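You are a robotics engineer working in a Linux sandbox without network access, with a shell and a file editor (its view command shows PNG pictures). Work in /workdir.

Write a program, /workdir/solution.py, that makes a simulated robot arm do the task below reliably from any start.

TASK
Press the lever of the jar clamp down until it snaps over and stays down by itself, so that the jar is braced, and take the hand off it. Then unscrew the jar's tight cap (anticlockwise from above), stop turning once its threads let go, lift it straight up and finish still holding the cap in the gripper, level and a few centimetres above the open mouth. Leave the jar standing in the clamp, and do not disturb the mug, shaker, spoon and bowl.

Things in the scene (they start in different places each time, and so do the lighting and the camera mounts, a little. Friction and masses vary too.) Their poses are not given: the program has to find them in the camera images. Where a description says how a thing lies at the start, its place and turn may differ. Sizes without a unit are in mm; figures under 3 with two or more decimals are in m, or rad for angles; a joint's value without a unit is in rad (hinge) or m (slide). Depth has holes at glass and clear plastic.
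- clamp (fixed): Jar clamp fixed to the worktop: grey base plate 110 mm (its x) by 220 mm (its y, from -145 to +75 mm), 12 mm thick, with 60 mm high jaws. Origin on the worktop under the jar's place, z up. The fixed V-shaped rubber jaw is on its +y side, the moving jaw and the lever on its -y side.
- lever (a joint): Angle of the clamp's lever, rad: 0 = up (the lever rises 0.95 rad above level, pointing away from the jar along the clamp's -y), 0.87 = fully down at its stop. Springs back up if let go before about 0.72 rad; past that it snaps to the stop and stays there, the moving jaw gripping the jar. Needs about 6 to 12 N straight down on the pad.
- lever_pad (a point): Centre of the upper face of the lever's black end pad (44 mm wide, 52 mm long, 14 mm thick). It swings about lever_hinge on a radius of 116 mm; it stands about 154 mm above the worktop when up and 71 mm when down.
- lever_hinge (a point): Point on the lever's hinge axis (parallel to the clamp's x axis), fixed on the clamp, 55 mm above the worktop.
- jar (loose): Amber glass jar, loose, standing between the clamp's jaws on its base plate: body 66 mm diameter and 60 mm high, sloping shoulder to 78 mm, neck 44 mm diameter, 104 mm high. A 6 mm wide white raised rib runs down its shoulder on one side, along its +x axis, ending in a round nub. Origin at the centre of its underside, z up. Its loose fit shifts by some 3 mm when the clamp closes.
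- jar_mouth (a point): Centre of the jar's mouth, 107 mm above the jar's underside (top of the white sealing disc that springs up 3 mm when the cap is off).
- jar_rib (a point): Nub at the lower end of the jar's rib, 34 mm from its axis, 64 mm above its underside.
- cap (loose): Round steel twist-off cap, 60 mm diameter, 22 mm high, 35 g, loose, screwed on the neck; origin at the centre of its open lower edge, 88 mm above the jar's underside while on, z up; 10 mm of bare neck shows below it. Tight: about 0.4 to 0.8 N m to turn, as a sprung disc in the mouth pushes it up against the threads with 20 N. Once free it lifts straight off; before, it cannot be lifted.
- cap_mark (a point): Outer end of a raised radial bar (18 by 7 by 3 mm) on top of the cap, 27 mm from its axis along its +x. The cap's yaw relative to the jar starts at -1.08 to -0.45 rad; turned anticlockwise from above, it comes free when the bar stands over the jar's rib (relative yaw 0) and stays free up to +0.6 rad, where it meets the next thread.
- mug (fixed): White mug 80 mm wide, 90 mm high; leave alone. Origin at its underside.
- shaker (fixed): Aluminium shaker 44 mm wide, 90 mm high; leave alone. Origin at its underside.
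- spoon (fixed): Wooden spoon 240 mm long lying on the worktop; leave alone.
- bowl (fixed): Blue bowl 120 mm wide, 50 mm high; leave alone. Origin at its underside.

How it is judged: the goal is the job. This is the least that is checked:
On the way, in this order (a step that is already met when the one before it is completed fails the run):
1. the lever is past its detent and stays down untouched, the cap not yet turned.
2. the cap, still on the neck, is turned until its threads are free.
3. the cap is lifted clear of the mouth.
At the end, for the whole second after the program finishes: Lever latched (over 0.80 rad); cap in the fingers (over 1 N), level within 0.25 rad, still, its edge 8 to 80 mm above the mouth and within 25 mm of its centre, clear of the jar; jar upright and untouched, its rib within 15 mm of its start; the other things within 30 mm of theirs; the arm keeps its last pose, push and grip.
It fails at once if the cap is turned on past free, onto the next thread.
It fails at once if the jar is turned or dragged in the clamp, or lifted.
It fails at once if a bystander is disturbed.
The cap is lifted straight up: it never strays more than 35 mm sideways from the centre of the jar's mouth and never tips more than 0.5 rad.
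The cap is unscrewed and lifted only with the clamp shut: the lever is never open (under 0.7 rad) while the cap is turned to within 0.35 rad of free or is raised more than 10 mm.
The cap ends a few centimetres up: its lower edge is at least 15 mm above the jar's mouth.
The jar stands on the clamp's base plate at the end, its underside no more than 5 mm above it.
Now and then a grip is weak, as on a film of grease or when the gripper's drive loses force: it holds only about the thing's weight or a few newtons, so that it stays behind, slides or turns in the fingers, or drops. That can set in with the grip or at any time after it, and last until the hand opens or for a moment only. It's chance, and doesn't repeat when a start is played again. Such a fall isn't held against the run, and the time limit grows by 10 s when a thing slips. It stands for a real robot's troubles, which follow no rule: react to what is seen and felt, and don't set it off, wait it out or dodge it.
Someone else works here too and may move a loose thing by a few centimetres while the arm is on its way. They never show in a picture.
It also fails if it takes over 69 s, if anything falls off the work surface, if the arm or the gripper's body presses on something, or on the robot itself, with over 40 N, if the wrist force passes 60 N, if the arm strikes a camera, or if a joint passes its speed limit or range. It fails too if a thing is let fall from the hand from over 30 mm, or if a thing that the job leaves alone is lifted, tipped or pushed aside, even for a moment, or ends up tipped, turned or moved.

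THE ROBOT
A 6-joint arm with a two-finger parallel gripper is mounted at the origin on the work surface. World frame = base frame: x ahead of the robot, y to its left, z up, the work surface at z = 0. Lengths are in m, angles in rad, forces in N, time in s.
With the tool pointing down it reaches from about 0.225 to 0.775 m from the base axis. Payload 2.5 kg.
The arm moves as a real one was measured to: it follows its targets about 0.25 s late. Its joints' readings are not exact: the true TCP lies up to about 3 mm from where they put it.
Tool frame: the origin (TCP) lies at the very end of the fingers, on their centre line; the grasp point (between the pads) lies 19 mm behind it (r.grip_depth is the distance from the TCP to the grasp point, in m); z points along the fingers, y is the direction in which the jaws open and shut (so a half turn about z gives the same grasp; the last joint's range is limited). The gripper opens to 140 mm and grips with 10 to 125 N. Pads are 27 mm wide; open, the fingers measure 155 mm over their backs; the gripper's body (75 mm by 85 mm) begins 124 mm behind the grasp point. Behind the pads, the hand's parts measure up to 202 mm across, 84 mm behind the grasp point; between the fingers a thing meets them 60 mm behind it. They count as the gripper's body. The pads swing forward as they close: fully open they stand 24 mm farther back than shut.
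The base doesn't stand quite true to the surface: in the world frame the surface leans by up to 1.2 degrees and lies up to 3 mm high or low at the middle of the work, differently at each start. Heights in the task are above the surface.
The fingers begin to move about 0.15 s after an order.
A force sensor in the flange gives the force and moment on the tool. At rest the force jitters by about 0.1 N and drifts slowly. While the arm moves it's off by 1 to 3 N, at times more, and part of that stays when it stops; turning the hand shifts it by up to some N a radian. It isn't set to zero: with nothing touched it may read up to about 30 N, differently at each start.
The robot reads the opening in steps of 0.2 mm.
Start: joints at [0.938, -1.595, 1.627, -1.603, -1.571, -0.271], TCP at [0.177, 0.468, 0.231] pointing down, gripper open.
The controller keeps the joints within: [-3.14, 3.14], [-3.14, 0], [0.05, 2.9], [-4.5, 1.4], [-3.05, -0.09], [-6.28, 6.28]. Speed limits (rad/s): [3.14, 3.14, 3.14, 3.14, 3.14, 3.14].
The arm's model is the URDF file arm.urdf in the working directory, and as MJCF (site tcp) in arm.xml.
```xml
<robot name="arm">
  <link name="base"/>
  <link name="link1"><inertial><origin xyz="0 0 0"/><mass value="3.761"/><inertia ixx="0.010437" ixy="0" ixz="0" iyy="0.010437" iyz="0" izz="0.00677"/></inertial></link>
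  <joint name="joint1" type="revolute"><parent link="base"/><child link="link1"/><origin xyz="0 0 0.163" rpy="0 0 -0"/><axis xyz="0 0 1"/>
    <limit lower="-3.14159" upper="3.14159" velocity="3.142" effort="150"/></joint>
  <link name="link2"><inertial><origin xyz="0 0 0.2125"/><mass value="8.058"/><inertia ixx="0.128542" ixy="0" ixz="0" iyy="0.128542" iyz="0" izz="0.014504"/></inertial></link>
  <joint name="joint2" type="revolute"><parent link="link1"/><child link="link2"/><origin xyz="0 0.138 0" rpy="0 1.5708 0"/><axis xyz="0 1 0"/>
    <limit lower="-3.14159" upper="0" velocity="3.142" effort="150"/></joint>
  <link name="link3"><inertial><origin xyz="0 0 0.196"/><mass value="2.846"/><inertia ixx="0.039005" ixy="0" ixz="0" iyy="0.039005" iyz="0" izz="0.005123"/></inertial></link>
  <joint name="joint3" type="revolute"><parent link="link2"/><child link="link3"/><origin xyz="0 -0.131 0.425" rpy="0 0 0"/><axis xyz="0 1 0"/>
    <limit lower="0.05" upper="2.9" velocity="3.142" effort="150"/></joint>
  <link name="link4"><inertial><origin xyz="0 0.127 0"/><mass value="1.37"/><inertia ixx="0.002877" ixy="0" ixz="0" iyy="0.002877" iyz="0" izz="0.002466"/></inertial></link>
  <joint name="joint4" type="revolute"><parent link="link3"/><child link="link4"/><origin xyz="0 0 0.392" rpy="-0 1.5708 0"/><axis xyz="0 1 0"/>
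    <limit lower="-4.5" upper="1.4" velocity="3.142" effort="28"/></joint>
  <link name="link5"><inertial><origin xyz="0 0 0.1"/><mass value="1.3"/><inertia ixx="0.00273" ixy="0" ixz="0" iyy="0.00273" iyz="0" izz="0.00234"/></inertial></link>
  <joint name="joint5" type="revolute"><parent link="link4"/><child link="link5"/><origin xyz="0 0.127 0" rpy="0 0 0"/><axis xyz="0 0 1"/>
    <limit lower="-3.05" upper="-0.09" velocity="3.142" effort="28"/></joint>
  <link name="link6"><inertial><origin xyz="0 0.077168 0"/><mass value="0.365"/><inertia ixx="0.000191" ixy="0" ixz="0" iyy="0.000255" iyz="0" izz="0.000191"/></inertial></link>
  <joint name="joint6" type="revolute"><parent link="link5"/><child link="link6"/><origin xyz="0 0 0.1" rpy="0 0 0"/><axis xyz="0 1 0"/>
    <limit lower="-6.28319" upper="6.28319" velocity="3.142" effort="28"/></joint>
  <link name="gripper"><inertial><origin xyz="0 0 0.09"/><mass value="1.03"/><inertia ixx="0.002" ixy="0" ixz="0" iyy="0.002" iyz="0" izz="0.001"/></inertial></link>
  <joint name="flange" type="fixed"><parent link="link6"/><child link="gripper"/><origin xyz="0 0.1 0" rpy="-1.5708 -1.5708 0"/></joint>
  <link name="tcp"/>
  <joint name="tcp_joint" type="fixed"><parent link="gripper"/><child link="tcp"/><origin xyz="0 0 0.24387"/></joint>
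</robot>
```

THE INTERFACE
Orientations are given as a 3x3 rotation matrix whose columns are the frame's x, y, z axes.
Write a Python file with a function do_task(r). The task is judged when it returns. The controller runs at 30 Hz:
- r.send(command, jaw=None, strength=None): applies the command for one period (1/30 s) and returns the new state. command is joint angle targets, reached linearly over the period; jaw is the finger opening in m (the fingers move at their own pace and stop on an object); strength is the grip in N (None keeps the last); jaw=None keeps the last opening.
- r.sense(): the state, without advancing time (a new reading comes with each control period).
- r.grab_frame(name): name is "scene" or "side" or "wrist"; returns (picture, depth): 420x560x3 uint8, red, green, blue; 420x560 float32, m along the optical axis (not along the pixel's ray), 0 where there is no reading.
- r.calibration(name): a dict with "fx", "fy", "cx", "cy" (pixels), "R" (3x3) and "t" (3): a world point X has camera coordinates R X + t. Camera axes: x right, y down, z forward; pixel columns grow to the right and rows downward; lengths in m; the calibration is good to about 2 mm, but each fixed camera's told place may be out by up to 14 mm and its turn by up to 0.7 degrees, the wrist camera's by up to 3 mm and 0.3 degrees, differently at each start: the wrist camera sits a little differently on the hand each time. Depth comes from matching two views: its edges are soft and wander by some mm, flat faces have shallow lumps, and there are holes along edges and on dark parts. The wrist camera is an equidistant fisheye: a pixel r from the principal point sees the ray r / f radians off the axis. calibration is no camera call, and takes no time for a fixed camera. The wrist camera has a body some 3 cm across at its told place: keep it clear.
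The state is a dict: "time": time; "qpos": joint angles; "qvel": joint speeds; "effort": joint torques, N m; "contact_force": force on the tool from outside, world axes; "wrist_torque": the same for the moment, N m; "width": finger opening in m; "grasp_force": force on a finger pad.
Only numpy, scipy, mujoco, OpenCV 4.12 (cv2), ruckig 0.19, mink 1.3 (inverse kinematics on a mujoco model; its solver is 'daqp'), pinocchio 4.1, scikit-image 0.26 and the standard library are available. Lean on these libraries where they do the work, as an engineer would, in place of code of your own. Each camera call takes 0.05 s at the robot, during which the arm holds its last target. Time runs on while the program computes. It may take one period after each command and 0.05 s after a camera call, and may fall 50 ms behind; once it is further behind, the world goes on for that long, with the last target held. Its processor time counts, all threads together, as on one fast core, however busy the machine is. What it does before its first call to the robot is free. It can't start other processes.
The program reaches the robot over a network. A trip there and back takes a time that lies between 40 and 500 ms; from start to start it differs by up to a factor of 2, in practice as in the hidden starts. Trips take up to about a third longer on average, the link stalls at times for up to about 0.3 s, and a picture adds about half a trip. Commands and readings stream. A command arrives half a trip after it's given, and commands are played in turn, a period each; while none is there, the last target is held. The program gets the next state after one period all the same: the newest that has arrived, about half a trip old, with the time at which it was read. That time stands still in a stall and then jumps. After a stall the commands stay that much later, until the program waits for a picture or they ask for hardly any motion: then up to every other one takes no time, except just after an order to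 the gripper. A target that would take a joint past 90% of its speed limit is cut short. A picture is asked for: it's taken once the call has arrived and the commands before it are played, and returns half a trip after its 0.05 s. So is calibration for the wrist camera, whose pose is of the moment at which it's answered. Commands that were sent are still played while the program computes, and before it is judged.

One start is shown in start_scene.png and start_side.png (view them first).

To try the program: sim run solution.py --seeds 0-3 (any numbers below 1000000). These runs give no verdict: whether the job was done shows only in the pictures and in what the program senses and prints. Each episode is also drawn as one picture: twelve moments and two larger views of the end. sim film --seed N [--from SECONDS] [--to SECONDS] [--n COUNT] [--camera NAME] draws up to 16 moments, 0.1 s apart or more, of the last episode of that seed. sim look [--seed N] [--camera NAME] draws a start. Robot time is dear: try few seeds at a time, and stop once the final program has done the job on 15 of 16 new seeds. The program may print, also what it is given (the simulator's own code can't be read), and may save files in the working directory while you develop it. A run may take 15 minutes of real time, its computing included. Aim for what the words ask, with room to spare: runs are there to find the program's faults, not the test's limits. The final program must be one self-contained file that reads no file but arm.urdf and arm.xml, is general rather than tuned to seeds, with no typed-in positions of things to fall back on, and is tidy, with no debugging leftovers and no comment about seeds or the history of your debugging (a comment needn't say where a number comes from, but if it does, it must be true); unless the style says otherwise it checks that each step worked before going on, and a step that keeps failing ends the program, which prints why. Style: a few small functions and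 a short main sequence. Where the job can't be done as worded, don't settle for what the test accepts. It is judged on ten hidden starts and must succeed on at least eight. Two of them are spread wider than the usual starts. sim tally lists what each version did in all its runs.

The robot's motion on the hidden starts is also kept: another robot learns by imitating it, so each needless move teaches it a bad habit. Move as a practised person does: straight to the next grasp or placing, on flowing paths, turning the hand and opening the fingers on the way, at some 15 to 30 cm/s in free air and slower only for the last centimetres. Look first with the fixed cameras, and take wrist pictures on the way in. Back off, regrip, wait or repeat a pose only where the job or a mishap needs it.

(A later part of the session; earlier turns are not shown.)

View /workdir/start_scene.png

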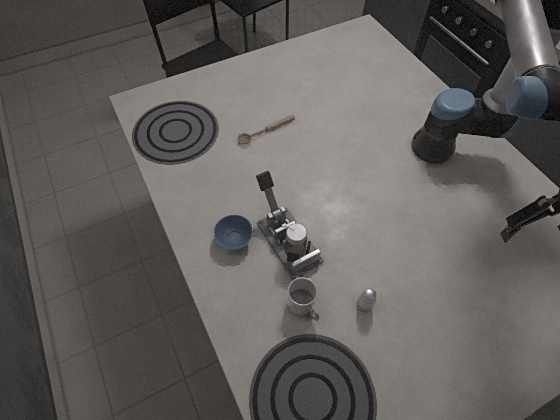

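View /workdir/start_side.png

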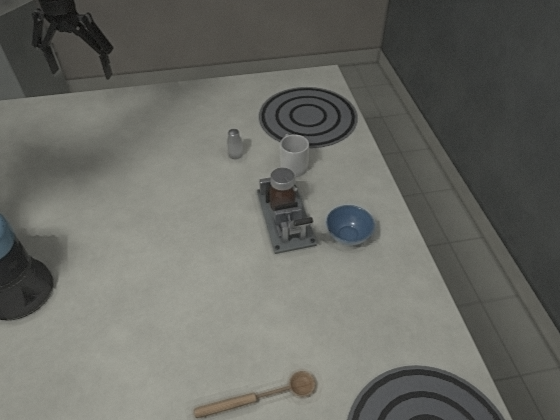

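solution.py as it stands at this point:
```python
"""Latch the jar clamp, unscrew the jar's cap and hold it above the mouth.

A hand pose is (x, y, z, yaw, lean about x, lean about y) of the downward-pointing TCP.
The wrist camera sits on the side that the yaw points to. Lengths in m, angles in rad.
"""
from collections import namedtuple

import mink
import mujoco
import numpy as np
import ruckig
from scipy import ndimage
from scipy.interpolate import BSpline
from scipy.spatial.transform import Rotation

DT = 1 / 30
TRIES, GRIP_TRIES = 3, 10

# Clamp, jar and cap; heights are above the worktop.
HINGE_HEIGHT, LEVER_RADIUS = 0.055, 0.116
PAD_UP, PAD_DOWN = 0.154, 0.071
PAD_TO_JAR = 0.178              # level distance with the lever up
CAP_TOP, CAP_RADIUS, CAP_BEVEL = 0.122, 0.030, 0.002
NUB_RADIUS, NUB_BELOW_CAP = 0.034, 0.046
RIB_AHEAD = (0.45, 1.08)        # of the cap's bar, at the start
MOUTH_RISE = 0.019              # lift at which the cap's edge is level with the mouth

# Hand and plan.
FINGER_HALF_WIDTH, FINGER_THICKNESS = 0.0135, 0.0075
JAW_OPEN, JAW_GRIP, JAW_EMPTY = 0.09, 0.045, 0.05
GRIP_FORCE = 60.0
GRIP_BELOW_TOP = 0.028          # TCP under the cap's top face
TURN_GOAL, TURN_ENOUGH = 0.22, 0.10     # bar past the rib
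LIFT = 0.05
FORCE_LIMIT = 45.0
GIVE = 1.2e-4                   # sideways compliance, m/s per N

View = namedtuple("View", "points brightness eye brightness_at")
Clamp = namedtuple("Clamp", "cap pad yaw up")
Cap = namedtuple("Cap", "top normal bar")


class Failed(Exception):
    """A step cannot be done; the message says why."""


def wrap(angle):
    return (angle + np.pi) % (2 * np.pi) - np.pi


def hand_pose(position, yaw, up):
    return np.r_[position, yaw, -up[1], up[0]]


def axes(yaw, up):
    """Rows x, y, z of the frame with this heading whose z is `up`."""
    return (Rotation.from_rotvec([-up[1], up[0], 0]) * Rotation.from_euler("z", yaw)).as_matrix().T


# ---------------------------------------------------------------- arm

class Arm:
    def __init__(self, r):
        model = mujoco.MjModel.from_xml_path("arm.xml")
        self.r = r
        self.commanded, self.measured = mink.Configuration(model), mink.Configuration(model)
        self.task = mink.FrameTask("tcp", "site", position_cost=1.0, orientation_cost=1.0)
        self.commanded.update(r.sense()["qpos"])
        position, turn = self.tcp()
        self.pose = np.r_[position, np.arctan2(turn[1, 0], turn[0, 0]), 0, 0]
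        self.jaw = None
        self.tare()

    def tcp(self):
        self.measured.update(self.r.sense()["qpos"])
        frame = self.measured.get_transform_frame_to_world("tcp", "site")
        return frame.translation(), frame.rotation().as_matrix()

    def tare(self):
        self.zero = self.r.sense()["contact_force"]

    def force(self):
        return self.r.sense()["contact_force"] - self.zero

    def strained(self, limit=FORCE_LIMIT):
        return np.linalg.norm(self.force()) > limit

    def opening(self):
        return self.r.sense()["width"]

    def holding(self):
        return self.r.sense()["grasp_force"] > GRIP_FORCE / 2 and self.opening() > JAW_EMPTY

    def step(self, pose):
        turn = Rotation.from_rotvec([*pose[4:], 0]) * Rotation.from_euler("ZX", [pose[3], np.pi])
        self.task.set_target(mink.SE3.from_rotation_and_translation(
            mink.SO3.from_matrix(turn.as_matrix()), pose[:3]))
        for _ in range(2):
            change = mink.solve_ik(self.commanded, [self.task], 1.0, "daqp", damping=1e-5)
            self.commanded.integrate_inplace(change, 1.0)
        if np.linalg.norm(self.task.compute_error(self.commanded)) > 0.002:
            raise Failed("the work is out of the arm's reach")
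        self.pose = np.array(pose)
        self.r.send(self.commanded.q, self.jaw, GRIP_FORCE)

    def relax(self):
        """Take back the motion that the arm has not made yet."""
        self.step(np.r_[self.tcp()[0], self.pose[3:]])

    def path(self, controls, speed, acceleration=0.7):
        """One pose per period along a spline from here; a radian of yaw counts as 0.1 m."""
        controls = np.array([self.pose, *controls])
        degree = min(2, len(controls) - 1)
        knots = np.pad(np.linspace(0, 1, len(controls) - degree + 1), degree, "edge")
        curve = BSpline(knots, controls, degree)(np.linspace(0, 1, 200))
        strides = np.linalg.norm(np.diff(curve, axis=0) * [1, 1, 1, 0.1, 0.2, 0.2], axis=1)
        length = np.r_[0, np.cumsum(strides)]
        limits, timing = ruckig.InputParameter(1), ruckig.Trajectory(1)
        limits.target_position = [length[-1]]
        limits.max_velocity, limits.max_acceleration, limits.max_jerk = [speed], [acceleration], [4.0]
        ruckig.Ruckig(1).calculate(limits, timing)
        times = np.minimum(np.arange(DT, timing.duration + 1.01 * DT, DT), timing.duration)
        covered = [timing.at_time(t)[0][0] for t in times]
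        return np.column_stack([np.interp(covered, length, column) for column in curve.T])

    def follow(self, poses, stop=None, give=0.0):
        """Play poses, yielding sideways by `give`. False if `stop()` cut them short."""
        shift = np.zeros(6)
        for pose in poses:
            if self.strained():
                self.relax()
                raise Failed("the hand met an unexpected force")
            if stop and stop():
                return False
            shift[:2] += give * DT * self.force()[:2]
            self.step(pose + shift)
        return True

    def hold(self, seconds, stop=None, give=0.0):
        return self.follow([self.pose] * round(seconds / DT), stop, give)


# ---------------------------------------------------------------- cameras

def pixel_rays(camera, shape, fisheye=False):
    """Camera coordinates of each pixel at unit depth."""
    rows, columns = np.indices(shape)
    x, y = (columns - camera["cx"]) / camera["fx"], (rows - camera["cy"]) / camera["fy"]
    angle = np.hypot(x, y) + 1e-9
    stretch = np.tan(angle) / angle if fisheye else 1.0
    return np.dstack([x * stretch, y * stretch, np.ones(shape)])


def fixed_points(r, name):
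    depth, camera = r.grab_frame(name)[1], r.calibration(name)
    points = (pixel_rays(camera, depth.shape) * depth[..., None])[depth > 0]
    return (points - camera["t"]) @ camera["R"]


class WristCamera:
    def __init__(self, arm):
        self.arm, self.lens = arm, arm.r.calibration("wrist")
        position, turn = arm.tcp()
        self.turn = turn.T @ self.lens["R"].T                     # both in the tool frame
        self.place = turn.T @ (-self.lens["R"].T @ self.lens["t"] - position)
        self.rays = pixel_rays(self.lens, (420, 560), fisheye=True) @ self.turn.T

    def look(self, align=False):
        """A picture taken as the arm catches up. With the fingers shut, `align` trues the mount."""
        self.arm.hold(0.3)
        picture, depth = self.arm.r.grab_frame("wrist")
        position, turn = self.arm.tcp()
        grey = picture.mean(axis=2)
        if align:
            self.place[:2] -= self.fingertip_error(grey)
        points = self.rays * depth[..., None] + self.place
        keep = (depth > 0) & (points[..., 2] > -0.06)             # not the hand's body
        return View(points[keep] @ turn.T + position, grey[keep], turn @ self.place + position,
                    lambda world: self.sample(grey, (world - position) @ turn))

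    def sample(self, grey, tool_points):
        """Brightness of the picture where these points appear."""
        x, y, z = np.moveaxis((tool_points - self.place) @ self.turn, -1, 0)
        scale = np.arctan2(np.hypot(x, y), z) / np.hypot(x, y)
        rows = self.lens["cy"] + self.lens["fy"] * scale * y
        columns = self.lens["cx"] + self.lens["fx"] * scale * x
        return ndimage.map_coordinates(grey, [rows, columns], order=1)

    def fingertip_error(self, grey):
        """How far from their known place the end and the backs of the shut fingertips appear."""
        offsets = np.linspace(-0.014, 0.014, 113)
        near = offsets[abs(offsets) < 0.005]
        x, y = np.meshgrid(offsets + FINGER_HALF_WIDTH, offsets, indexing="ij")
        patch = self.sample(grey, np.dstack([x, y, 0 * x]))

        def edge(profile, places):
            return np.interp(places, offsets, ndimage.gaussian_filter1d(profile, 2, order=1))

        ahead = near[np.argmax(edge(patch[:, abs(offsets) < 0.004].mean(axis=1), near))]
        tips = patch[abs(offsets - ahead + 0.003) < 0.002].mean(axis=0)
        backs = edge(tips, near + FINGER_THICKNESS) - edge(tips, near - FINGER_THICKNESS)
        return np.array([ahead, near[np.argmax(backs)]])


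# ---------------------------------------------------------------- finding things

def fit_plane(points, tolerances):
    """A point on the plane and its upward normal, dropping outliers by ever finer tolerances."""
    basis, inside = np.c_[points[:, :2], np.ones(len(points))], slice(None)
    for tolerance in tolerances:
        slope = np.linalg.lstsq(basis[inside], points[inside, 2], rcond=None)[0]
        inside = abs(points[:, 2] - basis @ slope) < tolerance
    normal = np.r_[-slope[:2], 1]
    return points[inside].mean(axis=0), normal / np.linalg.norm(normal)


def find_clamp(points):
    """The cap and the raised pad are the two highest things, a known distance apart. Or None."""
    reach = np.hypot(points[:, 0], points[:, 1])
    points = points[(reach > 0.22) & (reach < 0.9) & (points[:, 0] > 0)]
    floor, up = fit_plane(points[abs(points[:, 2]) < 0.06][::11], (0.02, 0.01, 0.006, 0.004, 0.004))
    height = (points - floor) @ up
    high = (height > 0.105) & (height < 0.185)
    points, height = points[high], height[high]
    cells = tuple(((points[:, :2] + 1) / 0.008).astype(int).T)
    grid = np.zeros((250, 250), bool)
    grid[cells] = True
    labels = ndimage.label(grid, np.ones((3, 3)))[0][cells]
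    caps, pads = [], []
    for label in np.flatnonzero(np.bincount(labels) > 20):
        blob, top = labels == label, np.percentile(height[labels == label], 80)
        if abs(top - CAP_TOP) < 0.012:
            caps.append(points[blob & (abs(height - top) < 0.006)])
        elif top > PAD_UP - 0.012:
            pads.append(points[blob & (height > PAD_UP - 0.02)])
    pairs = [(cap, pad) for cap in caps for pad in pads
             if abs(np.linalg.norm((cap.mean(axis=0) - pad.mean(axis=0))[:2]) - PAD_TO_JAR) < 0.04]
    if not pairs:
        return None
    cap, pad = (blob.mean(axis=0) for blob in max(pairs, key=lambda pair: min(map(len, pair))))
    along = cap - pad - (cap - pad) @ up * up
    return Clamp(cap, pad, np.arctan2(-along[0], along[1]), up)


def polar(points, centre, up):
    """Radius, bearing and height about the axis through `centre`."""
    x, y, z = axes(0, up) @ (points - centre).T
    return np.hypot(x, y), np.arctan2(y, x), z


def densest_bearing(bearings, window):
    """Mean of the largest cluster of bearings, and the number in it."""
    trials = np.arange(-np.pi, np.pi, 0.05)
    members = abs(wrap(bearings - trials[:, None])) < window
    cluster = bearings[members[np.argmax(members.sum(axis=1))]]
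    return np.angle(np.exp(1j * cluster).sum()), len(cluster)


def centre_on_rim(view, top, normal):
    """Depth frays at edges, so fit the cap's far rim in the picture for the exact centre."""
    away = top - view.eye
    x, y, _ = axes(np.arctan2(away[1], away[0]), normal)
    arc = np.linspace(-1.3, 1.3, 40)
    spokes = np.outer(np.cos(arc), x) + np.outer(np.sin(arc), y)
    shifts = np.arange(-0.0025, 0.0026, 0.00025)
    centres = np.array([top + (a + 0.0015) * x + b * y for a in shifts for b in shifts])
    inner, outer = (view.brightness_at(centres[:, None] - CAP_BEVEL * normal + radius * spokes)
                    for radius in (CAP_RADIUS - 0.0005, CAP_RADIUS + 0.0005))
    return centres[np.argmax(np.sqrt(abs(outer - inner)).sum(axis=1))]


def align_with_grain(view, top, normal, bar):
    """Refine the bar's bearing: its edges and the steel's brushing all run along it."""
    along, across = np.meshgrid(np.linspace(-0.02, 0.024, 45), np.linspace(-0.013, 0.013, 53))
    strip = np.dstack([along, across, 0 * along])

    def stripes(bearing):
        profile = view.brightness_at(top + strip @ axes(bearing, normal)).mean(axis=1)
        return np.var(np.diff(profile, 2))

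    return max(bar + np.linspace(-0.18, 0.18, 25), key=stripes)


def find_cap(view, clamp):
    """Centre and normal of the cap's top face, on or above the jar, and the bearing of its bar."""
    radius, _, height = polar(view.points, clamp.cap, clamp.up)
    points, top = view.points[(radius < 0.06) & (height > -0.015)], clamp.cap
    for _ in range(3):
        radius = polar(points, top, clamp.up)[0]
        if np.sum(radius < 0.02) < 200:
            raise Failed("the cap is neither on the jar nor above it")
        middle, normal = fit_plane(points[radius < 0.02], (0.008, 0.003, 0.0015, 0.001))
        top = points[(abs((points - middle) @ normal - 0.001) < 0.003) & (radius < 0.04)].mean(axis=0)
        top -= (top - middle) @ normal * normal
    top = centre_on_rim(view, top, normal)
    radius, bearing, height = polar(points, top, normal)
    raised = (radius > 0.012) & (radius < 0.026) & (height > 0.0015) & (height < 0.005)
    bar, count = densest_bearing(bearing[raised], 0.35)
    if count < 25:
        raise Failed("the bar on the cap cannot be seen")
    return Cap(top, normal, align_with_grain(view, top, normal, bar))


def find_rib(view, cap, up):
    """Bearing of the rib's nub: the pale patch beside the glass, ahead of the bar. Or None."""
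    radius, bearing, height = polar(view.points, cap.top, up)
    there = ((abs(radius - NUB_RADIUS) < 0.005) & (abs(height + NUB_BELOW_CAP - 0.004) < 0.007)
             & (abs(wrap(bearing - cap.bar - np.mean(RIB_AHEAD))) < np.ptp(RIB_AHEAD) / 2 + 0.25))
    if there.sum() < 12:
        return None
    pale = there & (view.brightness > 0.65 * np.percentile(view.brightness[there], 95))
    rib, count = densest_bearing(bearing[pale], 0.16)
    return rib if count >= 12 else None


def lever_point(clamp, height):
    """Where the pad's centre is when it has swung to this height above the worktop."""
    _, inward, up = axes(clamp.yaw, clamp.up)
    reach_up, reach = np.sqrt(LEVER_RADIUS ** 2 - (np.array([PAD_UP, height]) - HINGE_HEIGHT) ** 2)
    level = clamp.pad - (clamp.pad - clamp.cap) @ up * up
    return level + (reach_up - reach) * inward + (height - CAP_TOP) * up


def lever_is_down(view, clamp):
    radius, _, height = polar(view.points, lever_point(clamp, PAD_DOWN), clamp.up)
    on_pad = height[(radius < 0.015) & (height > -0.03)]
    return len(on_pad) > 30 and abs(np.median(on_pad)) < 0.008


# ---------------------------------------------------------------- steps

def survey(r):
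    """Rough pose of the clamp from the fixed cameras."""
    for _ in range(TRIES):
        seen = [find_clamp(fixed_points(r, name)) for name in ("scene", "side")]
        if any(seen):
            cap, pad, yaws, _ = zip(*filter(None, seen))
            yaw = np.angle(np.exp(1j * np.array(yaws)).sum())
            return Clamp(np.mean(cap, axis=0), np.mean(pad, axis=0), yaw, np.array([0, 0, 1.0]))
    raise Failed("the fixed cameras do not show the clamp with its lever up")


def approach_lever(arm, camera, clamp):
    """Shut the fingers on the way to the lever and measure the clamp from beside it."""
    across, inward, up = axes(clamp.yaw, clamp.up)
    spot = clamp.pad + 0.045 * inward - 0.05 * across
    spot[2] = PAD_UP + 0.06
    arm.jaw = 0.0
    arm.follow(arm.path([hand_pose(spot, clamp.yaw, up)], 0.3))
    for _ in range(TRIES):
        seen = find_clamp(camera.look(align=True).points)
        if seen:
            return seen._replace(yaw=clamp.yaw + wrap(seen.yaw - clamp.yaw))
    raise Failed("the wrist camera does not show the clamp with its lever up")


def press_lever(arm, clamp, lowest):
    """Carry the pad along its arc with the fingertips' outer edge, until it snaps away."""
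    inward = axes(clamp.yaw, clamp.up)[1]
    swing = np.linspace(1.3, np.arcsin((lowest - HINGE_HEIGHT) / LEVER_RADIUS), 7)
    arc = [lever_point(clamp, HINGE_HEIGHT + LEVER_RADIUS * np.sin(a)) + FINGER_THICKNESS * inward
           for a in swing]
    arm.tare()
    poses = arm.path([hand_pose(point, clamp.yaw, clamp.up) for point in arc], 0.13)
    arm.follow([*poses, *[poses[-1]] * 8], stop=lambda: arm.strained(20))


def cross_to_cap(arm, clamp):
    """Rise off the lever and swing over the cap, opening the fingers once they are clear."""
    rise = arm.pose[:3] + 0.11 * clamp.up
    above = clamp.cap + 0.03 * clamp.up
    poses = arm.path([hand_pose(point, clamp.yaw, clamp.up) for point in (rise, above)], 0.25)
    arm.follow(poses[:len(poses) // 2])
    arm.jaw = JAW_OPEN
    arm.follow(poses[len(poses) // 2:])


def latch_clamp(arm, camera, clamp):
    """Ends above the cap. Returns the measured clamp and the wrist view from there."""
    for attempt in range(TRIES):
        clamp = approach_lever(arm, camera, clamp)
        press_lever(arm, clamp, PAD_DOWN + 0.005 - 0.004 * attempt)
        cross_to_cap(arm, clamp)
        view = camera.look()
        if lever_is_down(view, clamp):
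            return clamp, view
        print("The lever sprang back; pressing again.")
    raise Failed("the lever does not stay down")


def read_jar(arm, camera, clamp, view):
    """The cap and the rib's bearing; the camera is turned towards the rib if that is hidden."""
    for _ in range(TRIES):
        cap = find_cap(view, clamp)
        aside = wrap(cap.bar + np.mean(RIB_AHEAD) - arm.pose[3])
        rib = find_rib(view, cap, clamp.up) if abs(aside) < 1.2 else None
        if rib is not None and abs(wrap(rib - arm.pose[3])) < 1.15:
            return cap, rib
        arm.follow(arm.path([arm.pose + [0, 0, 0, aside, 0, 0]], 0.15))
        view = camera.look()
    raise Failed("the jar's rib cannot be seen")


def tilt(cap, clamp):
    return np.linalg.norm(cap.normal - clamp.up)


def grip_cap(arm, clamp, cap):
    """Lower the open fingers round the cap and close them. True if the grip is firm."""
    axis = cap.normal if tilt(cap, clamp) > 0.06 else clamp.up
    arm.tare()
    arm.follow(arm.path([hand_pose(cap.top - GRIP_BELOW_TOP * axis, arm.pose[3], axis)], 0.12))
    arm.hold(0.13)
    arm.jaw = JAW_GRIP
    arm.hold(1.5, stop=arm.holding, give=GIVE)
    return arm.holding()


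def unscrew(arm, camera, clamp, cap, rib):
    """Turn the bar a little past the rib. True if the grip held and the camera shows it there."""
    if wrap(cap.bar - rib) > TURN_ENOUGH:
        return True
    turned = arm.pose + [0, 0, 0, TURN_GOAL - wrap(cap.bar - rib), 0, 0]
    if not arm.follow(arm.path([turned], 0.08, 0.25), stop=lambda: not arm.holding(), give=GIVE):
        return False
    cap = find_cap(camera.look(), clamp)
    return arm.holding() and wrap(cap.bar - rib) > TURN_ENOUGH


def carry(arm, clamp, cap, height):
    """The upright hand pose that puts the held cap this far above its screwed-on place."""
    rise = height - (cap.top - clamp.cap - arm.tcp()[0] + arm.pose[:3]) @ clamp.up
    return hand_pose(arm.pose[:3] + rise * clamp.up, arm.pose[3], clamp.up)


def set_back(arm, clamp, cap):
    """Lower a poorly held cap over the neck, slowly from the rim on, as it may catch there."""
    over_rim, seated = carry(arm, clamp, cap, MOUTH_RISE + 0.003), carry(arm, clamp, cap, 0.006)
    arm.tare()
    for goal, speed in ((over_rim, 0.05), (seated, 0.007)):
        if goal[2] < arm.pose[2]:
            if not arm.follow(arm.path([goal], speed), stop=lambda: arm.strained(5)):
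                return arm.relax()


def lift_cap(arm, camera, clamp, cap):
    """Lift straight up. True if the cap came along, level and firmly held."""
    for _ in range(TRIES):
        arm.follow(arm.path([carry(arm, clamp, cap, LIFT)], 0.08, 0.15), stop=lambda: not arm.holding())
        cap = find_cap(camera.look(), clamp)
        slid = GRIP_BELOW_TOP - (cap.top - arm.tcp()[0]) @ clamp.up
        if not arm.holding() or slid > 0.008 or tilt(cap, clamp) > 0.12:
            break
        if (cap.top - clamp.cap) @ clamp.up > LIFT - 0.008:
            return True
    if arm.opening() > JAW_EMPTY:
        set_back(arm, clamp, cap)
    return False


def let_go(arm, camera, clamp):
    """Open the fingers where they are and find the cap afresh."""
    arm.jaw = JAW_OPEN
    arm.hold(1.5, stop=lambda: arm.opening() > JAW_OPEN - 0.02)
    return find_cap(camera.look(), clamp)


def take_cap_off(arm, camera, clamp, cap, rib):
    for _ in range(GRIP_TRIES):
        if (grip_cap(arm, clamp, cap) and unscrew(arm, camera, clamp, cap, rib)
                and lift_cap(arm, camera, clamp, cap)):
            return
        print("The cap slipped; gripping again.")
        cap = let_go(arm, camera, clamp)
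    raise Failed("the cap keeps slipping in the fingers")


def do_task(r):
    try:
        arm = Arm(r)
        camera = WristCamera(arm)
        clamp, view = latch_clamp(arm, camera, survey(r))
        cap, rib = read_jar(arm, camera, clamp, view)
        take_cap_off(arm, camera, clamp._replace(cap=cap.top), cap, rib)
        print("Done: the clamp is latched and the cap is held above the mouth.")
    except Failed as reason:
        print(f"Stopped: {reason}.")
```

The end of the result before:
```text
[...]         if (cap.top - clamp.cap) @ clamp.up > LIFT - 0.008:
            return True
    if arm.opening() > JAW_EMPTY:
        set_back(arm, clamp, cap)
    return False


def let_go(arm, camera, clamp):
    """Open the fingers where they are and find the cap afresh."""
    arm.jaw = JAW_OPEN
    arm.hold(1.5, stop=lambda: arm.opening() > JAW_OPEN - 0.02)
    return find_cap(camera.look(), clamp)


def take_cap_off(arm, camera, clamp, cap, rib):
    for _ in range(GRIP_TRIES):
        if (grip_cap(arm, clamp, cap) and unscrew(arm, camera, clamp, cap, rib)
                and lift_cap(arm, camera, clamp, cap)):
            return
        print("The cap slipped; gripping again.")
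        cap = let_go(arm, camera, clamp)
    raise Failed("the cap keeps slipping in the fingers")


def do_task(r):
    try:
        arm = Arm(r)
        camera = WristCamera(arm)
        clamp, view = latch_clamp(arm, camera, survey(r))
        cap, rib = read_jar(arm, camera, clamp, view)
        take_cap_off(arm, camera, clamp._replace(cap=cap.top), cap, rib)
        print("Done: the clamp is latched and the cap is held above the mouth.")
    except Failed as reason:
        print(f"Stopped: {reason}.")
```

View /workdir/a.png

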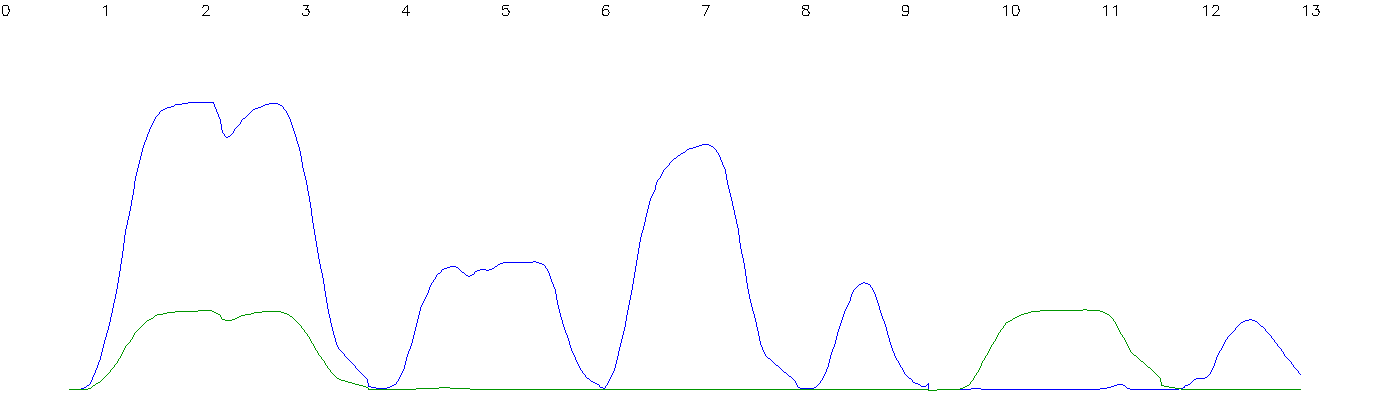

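```bash
cd /workdir; python - <<'E'
s=open('solution.py').read()
s=s.replace('''    arm.hold(1.5, stop=arm.holding, give=GIVE)
''','''    arm.hold(1.5, stop=lambda: arm.opening() < 2 * CAP_RADIUS + 0.003)
    arm.hold(0.35, stop=arm.holding, give=GIVE)
''')
s=s.replace('''                return arm.relax()
''','''                arm.relax()
                return
''').replace("World points","World points").replace('"""The cap and the raised pad are the two highest things, a known distance apart. Or None."""','"""Cap and raised pad, found as the two highest things a known distance apart. Or None."""')
open('solution.py','w').write(s)
E
sim run solution.py --seeds 100-107
```

```text
seed 100: ran (19.61 s)
  peaks (forces smoothed over 0.04 s; joint_speed as a share of its limit): {'wrist_N': 20.7, 'joint_speed': 0.25}
  printed:
    The cap slipped; gripping again.
    The cap slipped; gripping again.
    Done: the clamp is latched and the cap is held above the mouth.
seed 101: ran (14.61 s)
  peaks (forces smoothed over 0.04 s; joint_speed as a share of its limit): {'wrist_N': 21.4, 'joint_speed': 0.25}
  printed:
    Done: the clamp is latched and the cap is held above the mouth.
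seed 102: ran (17.4 s)
  peaks (forces smoothed over 0.04 s; joint_speed as a share of its limit): {'wrist_N': 21.2, 'joint_speed': 0.25}
  printed:
    The cap slipped; gripping again.
    Done: the clamp is latched and the cap is held above the mouth.
seed 103: ran (15.0 s)
  peaks (forces smoothed over 0.04 s; joint_speed as a share of its limit): {'wrist_N': 21.18, 'joint_speed': 0.26}
  printed:
    Done: the clamp is latched and the cap is held above the mouth.
seed 104: ran (14.68 s)
  peaks (forces smoothed over 0.04 s; joint_speed as a share of its limit): {'wrist_N': 21.28, 'joint_speed': 0.25}
  printed:
    Done: the clamp is latched and the cap is held above the mouth.
seed 105: ran (14.25 s)
  peaks (forces smoothed over 0.04 s; joint_speed as a share of its limit): {'wrist_N': 20.75, 'joint_speed': 0.25}
  printed:
    Done: the clamp is latched and the cap is held above the mouth.
seed 106: ran (15.18 s)
  peaks (forces smoothed over 0.04 s; joint_speed as a share of its limit): {'wrist_N': 21.51, 'joint_speed': 0.25}
  printed:
    Done: the clamp is latched and the cap is held above the mouth.
seed 107: ran (15.24 s)
  peaks (forces smoothed over 0.04 s; joint_speed as a share of its limit): {'wrist_N': 22.72, 'joint_speed': 0.27}
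  printed:
    Done: the clamp is latched and the cap is held above the mouth.
seed 100 drawn, picture: /workdir/pics/film_29_100.png
seed 101 drawn, picture: /workdir/pics/film_29_101.png
seed 102 drawn, picture: /workdir/pics/film_29_102.png
seed 103 drawn, picture: /workdir/pics/film_29_103.png
seed 104 drawn, picture: /workdir/pics/film_29_104.png
seed 105 drawn, picture: /workdir/pics/film_29_105.png
seed 106 drawn, picture: /workdir/pics/film_29_106.png
seed 107 drawn, picture: /workdir/pics/film_29_107.png
8 run
```

```bash
cd /workdir; cat > ends.py <<'E'
import cv2,glob,sys,numpy as np
ims=[]
for s in sys.argv[1:]:
    I=cv2.imread(sorted(glob.glob(f'pics/film_*_{s}.png'))[-1])[675:];a=I[120:400,130:530];b=I[:,600:]
    J=np.hstack([cv2.resize(a,(500,350)),cv2.resize(b[60:340,170:530],(450,350),interpolation=cv2.INTER_CUBIC)]);cv2.putText(J,s,(5,25),0,.8,(0,255,255),2);ims.append(J)
cv2.imwrite('a.png',np.vstack([np.hstack(ims[i:i+2]) for i in range(0,len(ims),2)]))
E
python ends.py $(seq 100 107)
```

View /workdir/a.png

View /workdir/pics/film_29_107.png

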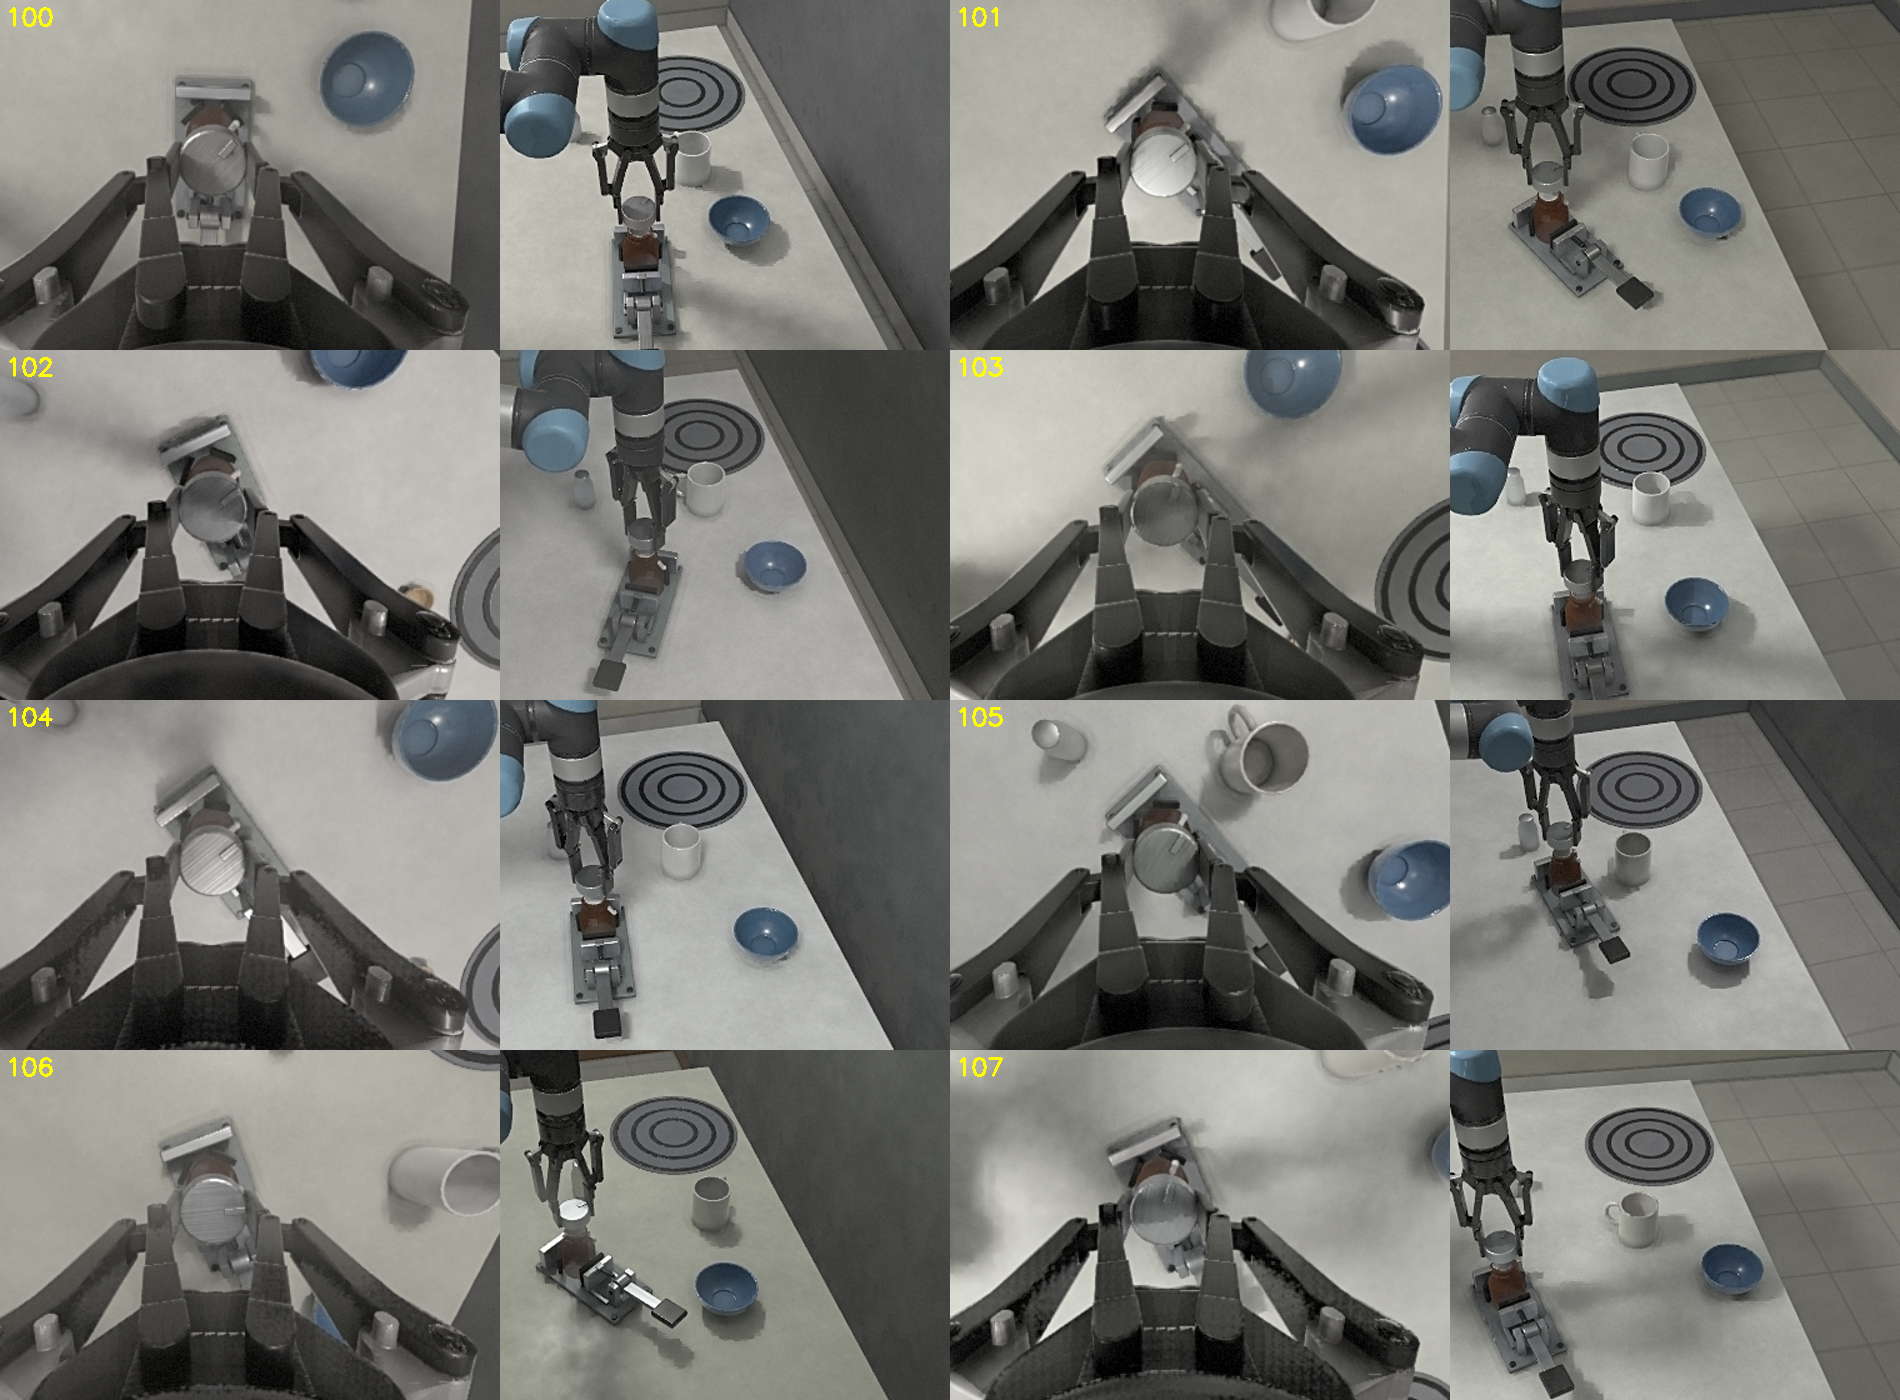

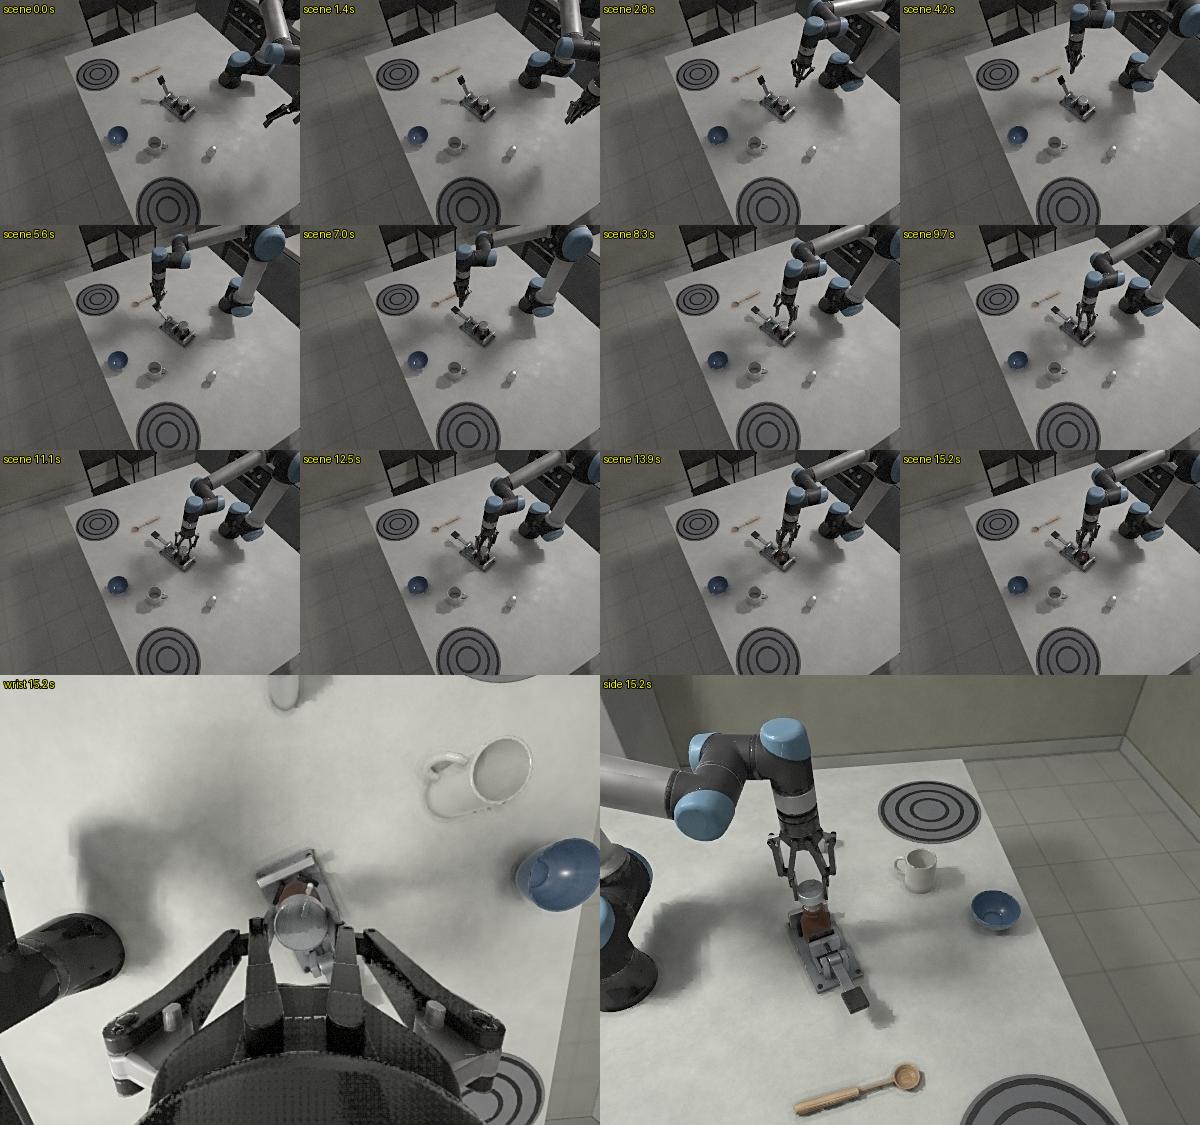

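```bash
cd /workdir; sim run solution.py --seeds 108-115 | grep -v drawn; python ends.py $(seq 108 115); sim tally | tail -20
```

View /workdir/a.png

```text
seed 108: ran (14.82 s)
  peaks (forces smoothed over 0.04 s; joint_speed as a share of its limit): {'wrist_N': 22.59, 'joint_speed': 0.25}
  printed:
    Done: the clamp is latched and the cap is held above the mouth.
seed 109: ran (14.32 s)
  peaks (forces smoothed over 0.04 s; joint_speed as a share of its limit): {'wrist_N': 22.63, 'joint_speed': 0.25}
  printed:
    Done: the clamp is latched and the cap is held above the mouth.
seed 110: ran (15.11 s)
  peaks (forces smoothed over 0.04 s; joint_speed as a share of its limit): {'wrist_N': 21.23, 'joint_speed': 0.25}
  printed:
    Done: the clamp is latched and the cap is held above the mouth.
seed 111: ran (14.95 s)
  peaks (forces smoothed over 0.04 s; joint_speed as a share of its limit): {'wrist_N': 21.19, 'joint_speed': 0.32}
  printed:
    Done: the clamp is latched and the cap is held above the mouth.
seed 112: ran (16.29 s)
  peaks (forces smoothed over 0.04 s; joint_speed as a share of its limit): {'wrist_N': 24.84, 'joint_speed': 0.25}
  printed:
    The cap slipped; gripping again.
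    Done: the clamp is latched and the cap is held above the mouth.
seed 113: ran (15.02 s)
  peaks (forces smoothed over 0.04 s; joint_speed as a share of its limit): {'wrist_N': 21.58, 'joint_speed': 0.26}
  printed:
    Done: the clamp is latched and the cap is held above the mouth.
seed 114: ran (15.47 s)
  peaks (forces smoothed over 0.04 s; joint_speed as a share of its limit): {'wrist_N': 21.38, 'joint_speed': 0.27}
  printed:
    Done: the clamp is latched and the cap is held above the mouth.
seed 115: ran (16.6 s)
  peaks (forces smoothed over 0.04 s; joint_speed as a share of its limit): {'wrist_N': 20.31, 'joint_speed': 0.25}
  printed:
    The cap slipped; gripping again.
    Done: the clamp is latched and the cap is held above the mouth.
8 run
version 1, probe0.py: 6 runs, on seeds 0-5; peak wrist force 0 N, highest fall 0 mm, largest shift of a thing to be left alone 0 mm
version 2, probe1.py: 3 runs, on seeds 0-2; peak wrist force 9 N, highest fall 0 mm, largest shift of a thing to be left alone 4 mm
version 3, probe2.py: 3 runs, on seeds 3-5; peak wrist force 27 N, highest fall 0 mm, largest shift of a thing to be left alone 4 mm
version 4, t.py: 4 runs, on seeds 3-6; peak wrist force 22 N, highest fall 0 mm, largest shift of a thing to be left alone 4 mm
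version 5, t.py: 3 runs, on seeds 7-9; peak wrist force 60 N, highest fall 22 mm, largest shift of a thing to be left alone 4 mm
version 6, t.py: 2 runs, on seeds 7-8; peak wrist force 22 N, highest fall 16 mm, largest shift of a thing to be left alone 3 mm
version 7, solution.py as it stands: 16 runs, on seeds 100-115; peak wrist force 25 N, highest fall 0 mm, largest shift of a thing to be left alone 4 mm
```

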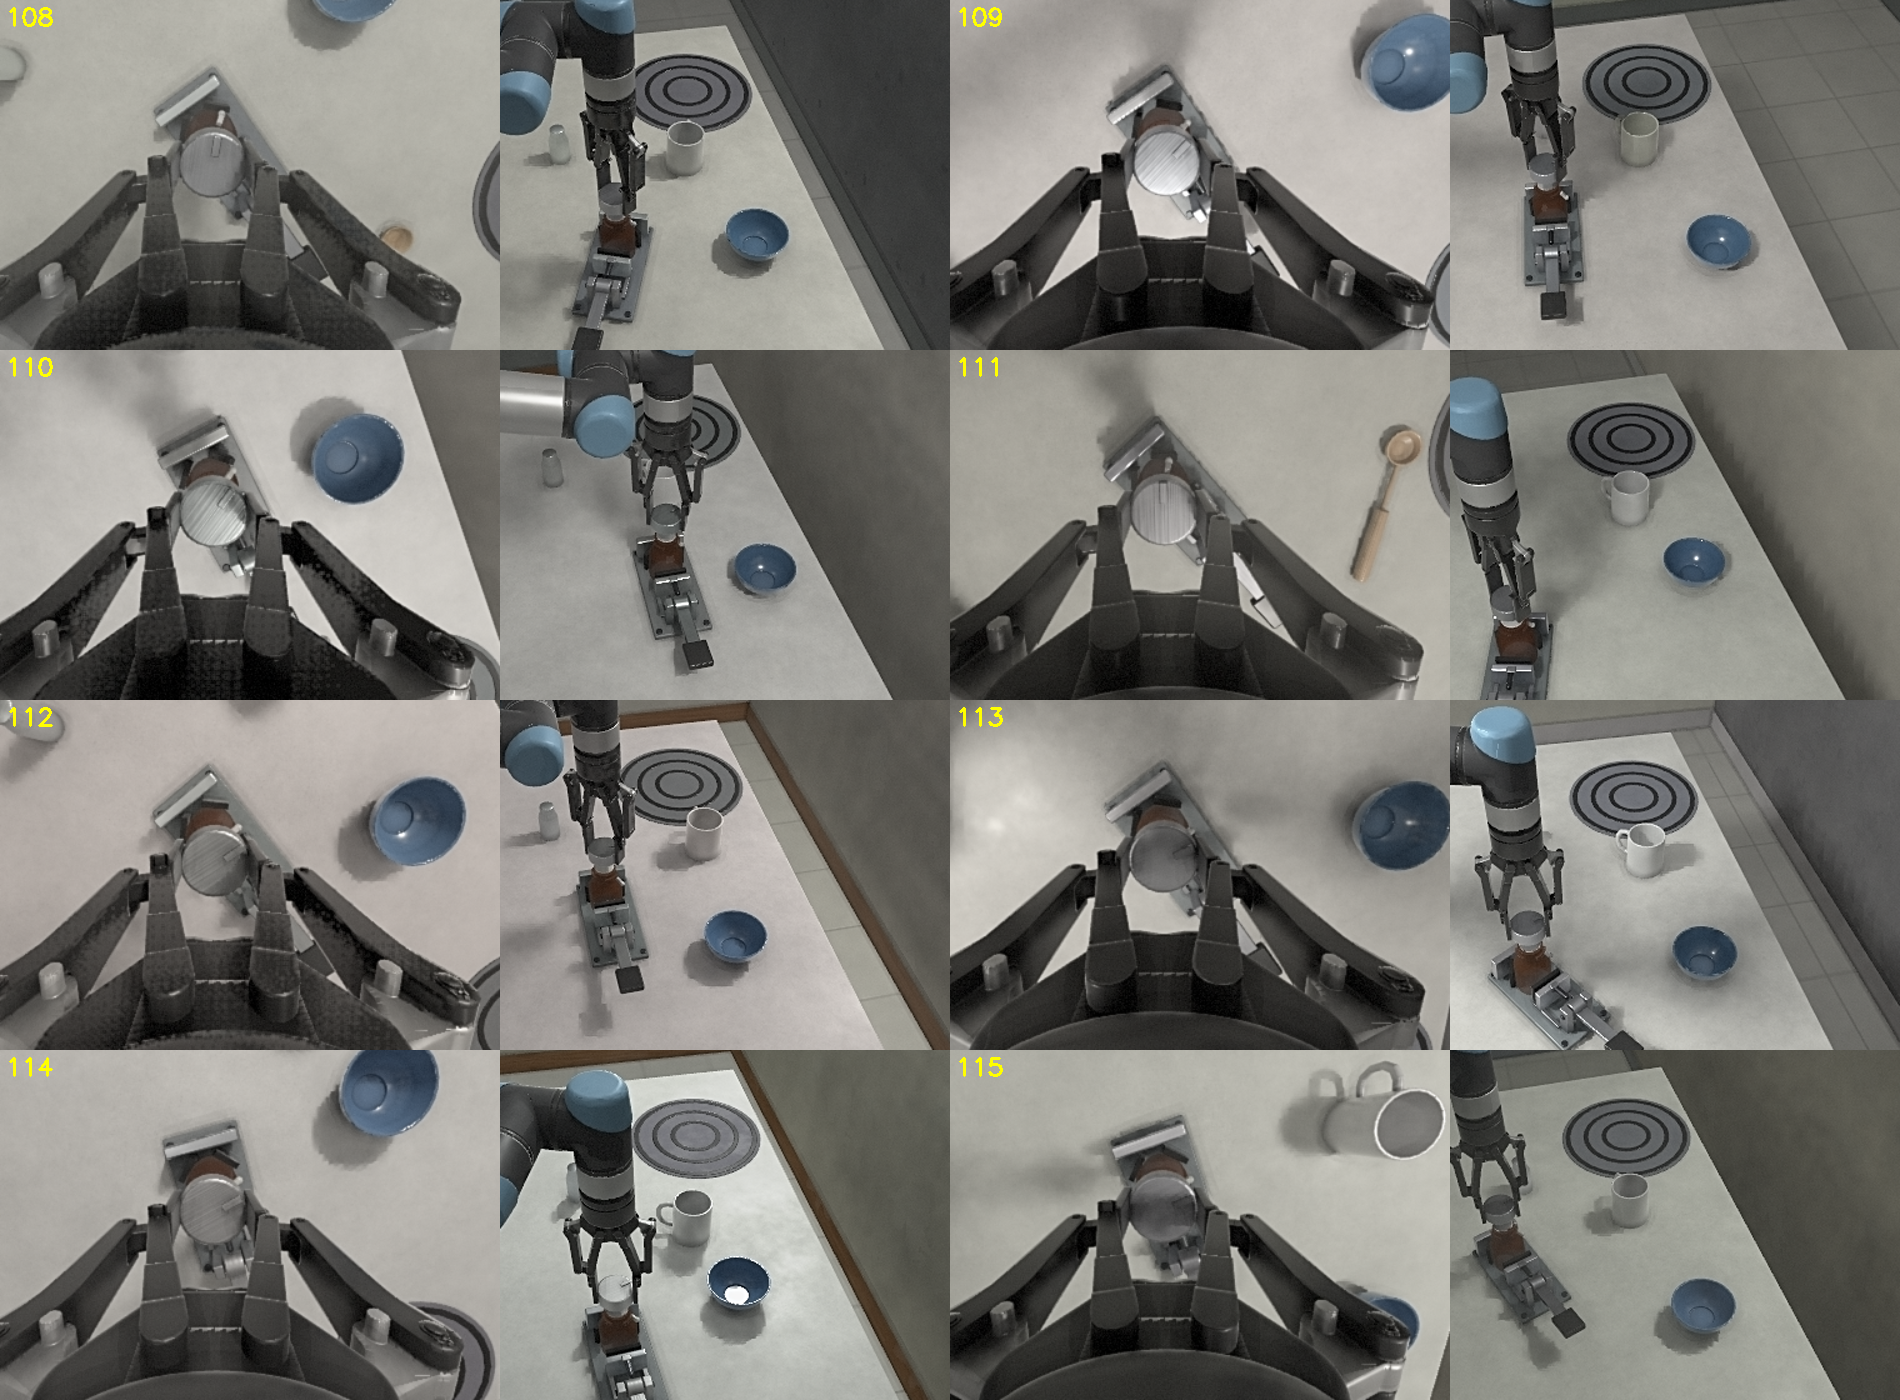

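```bash
cd /workdir; mkdir -p dev; mv probe*.py lib.py v.py c.py rect.py pl.py tip.py tips.py off.py off2.py mk.py t.py lg.py ov.py h1.py h2.py ends.py a.png b.png c.png data runs dev/; rm -rf __pycache__; ls; sim tally | tail -1
```

```text
arm.urdf
arm.xml
dev
pics
solution.py
start_scene.png
start_side.png
version 7, solution.py as it stands: 16 runs, on seeds 100-115; peak wrist force 25 N, highest fall 0 mm, largest shift of a thing to be left alone 4 mm
```

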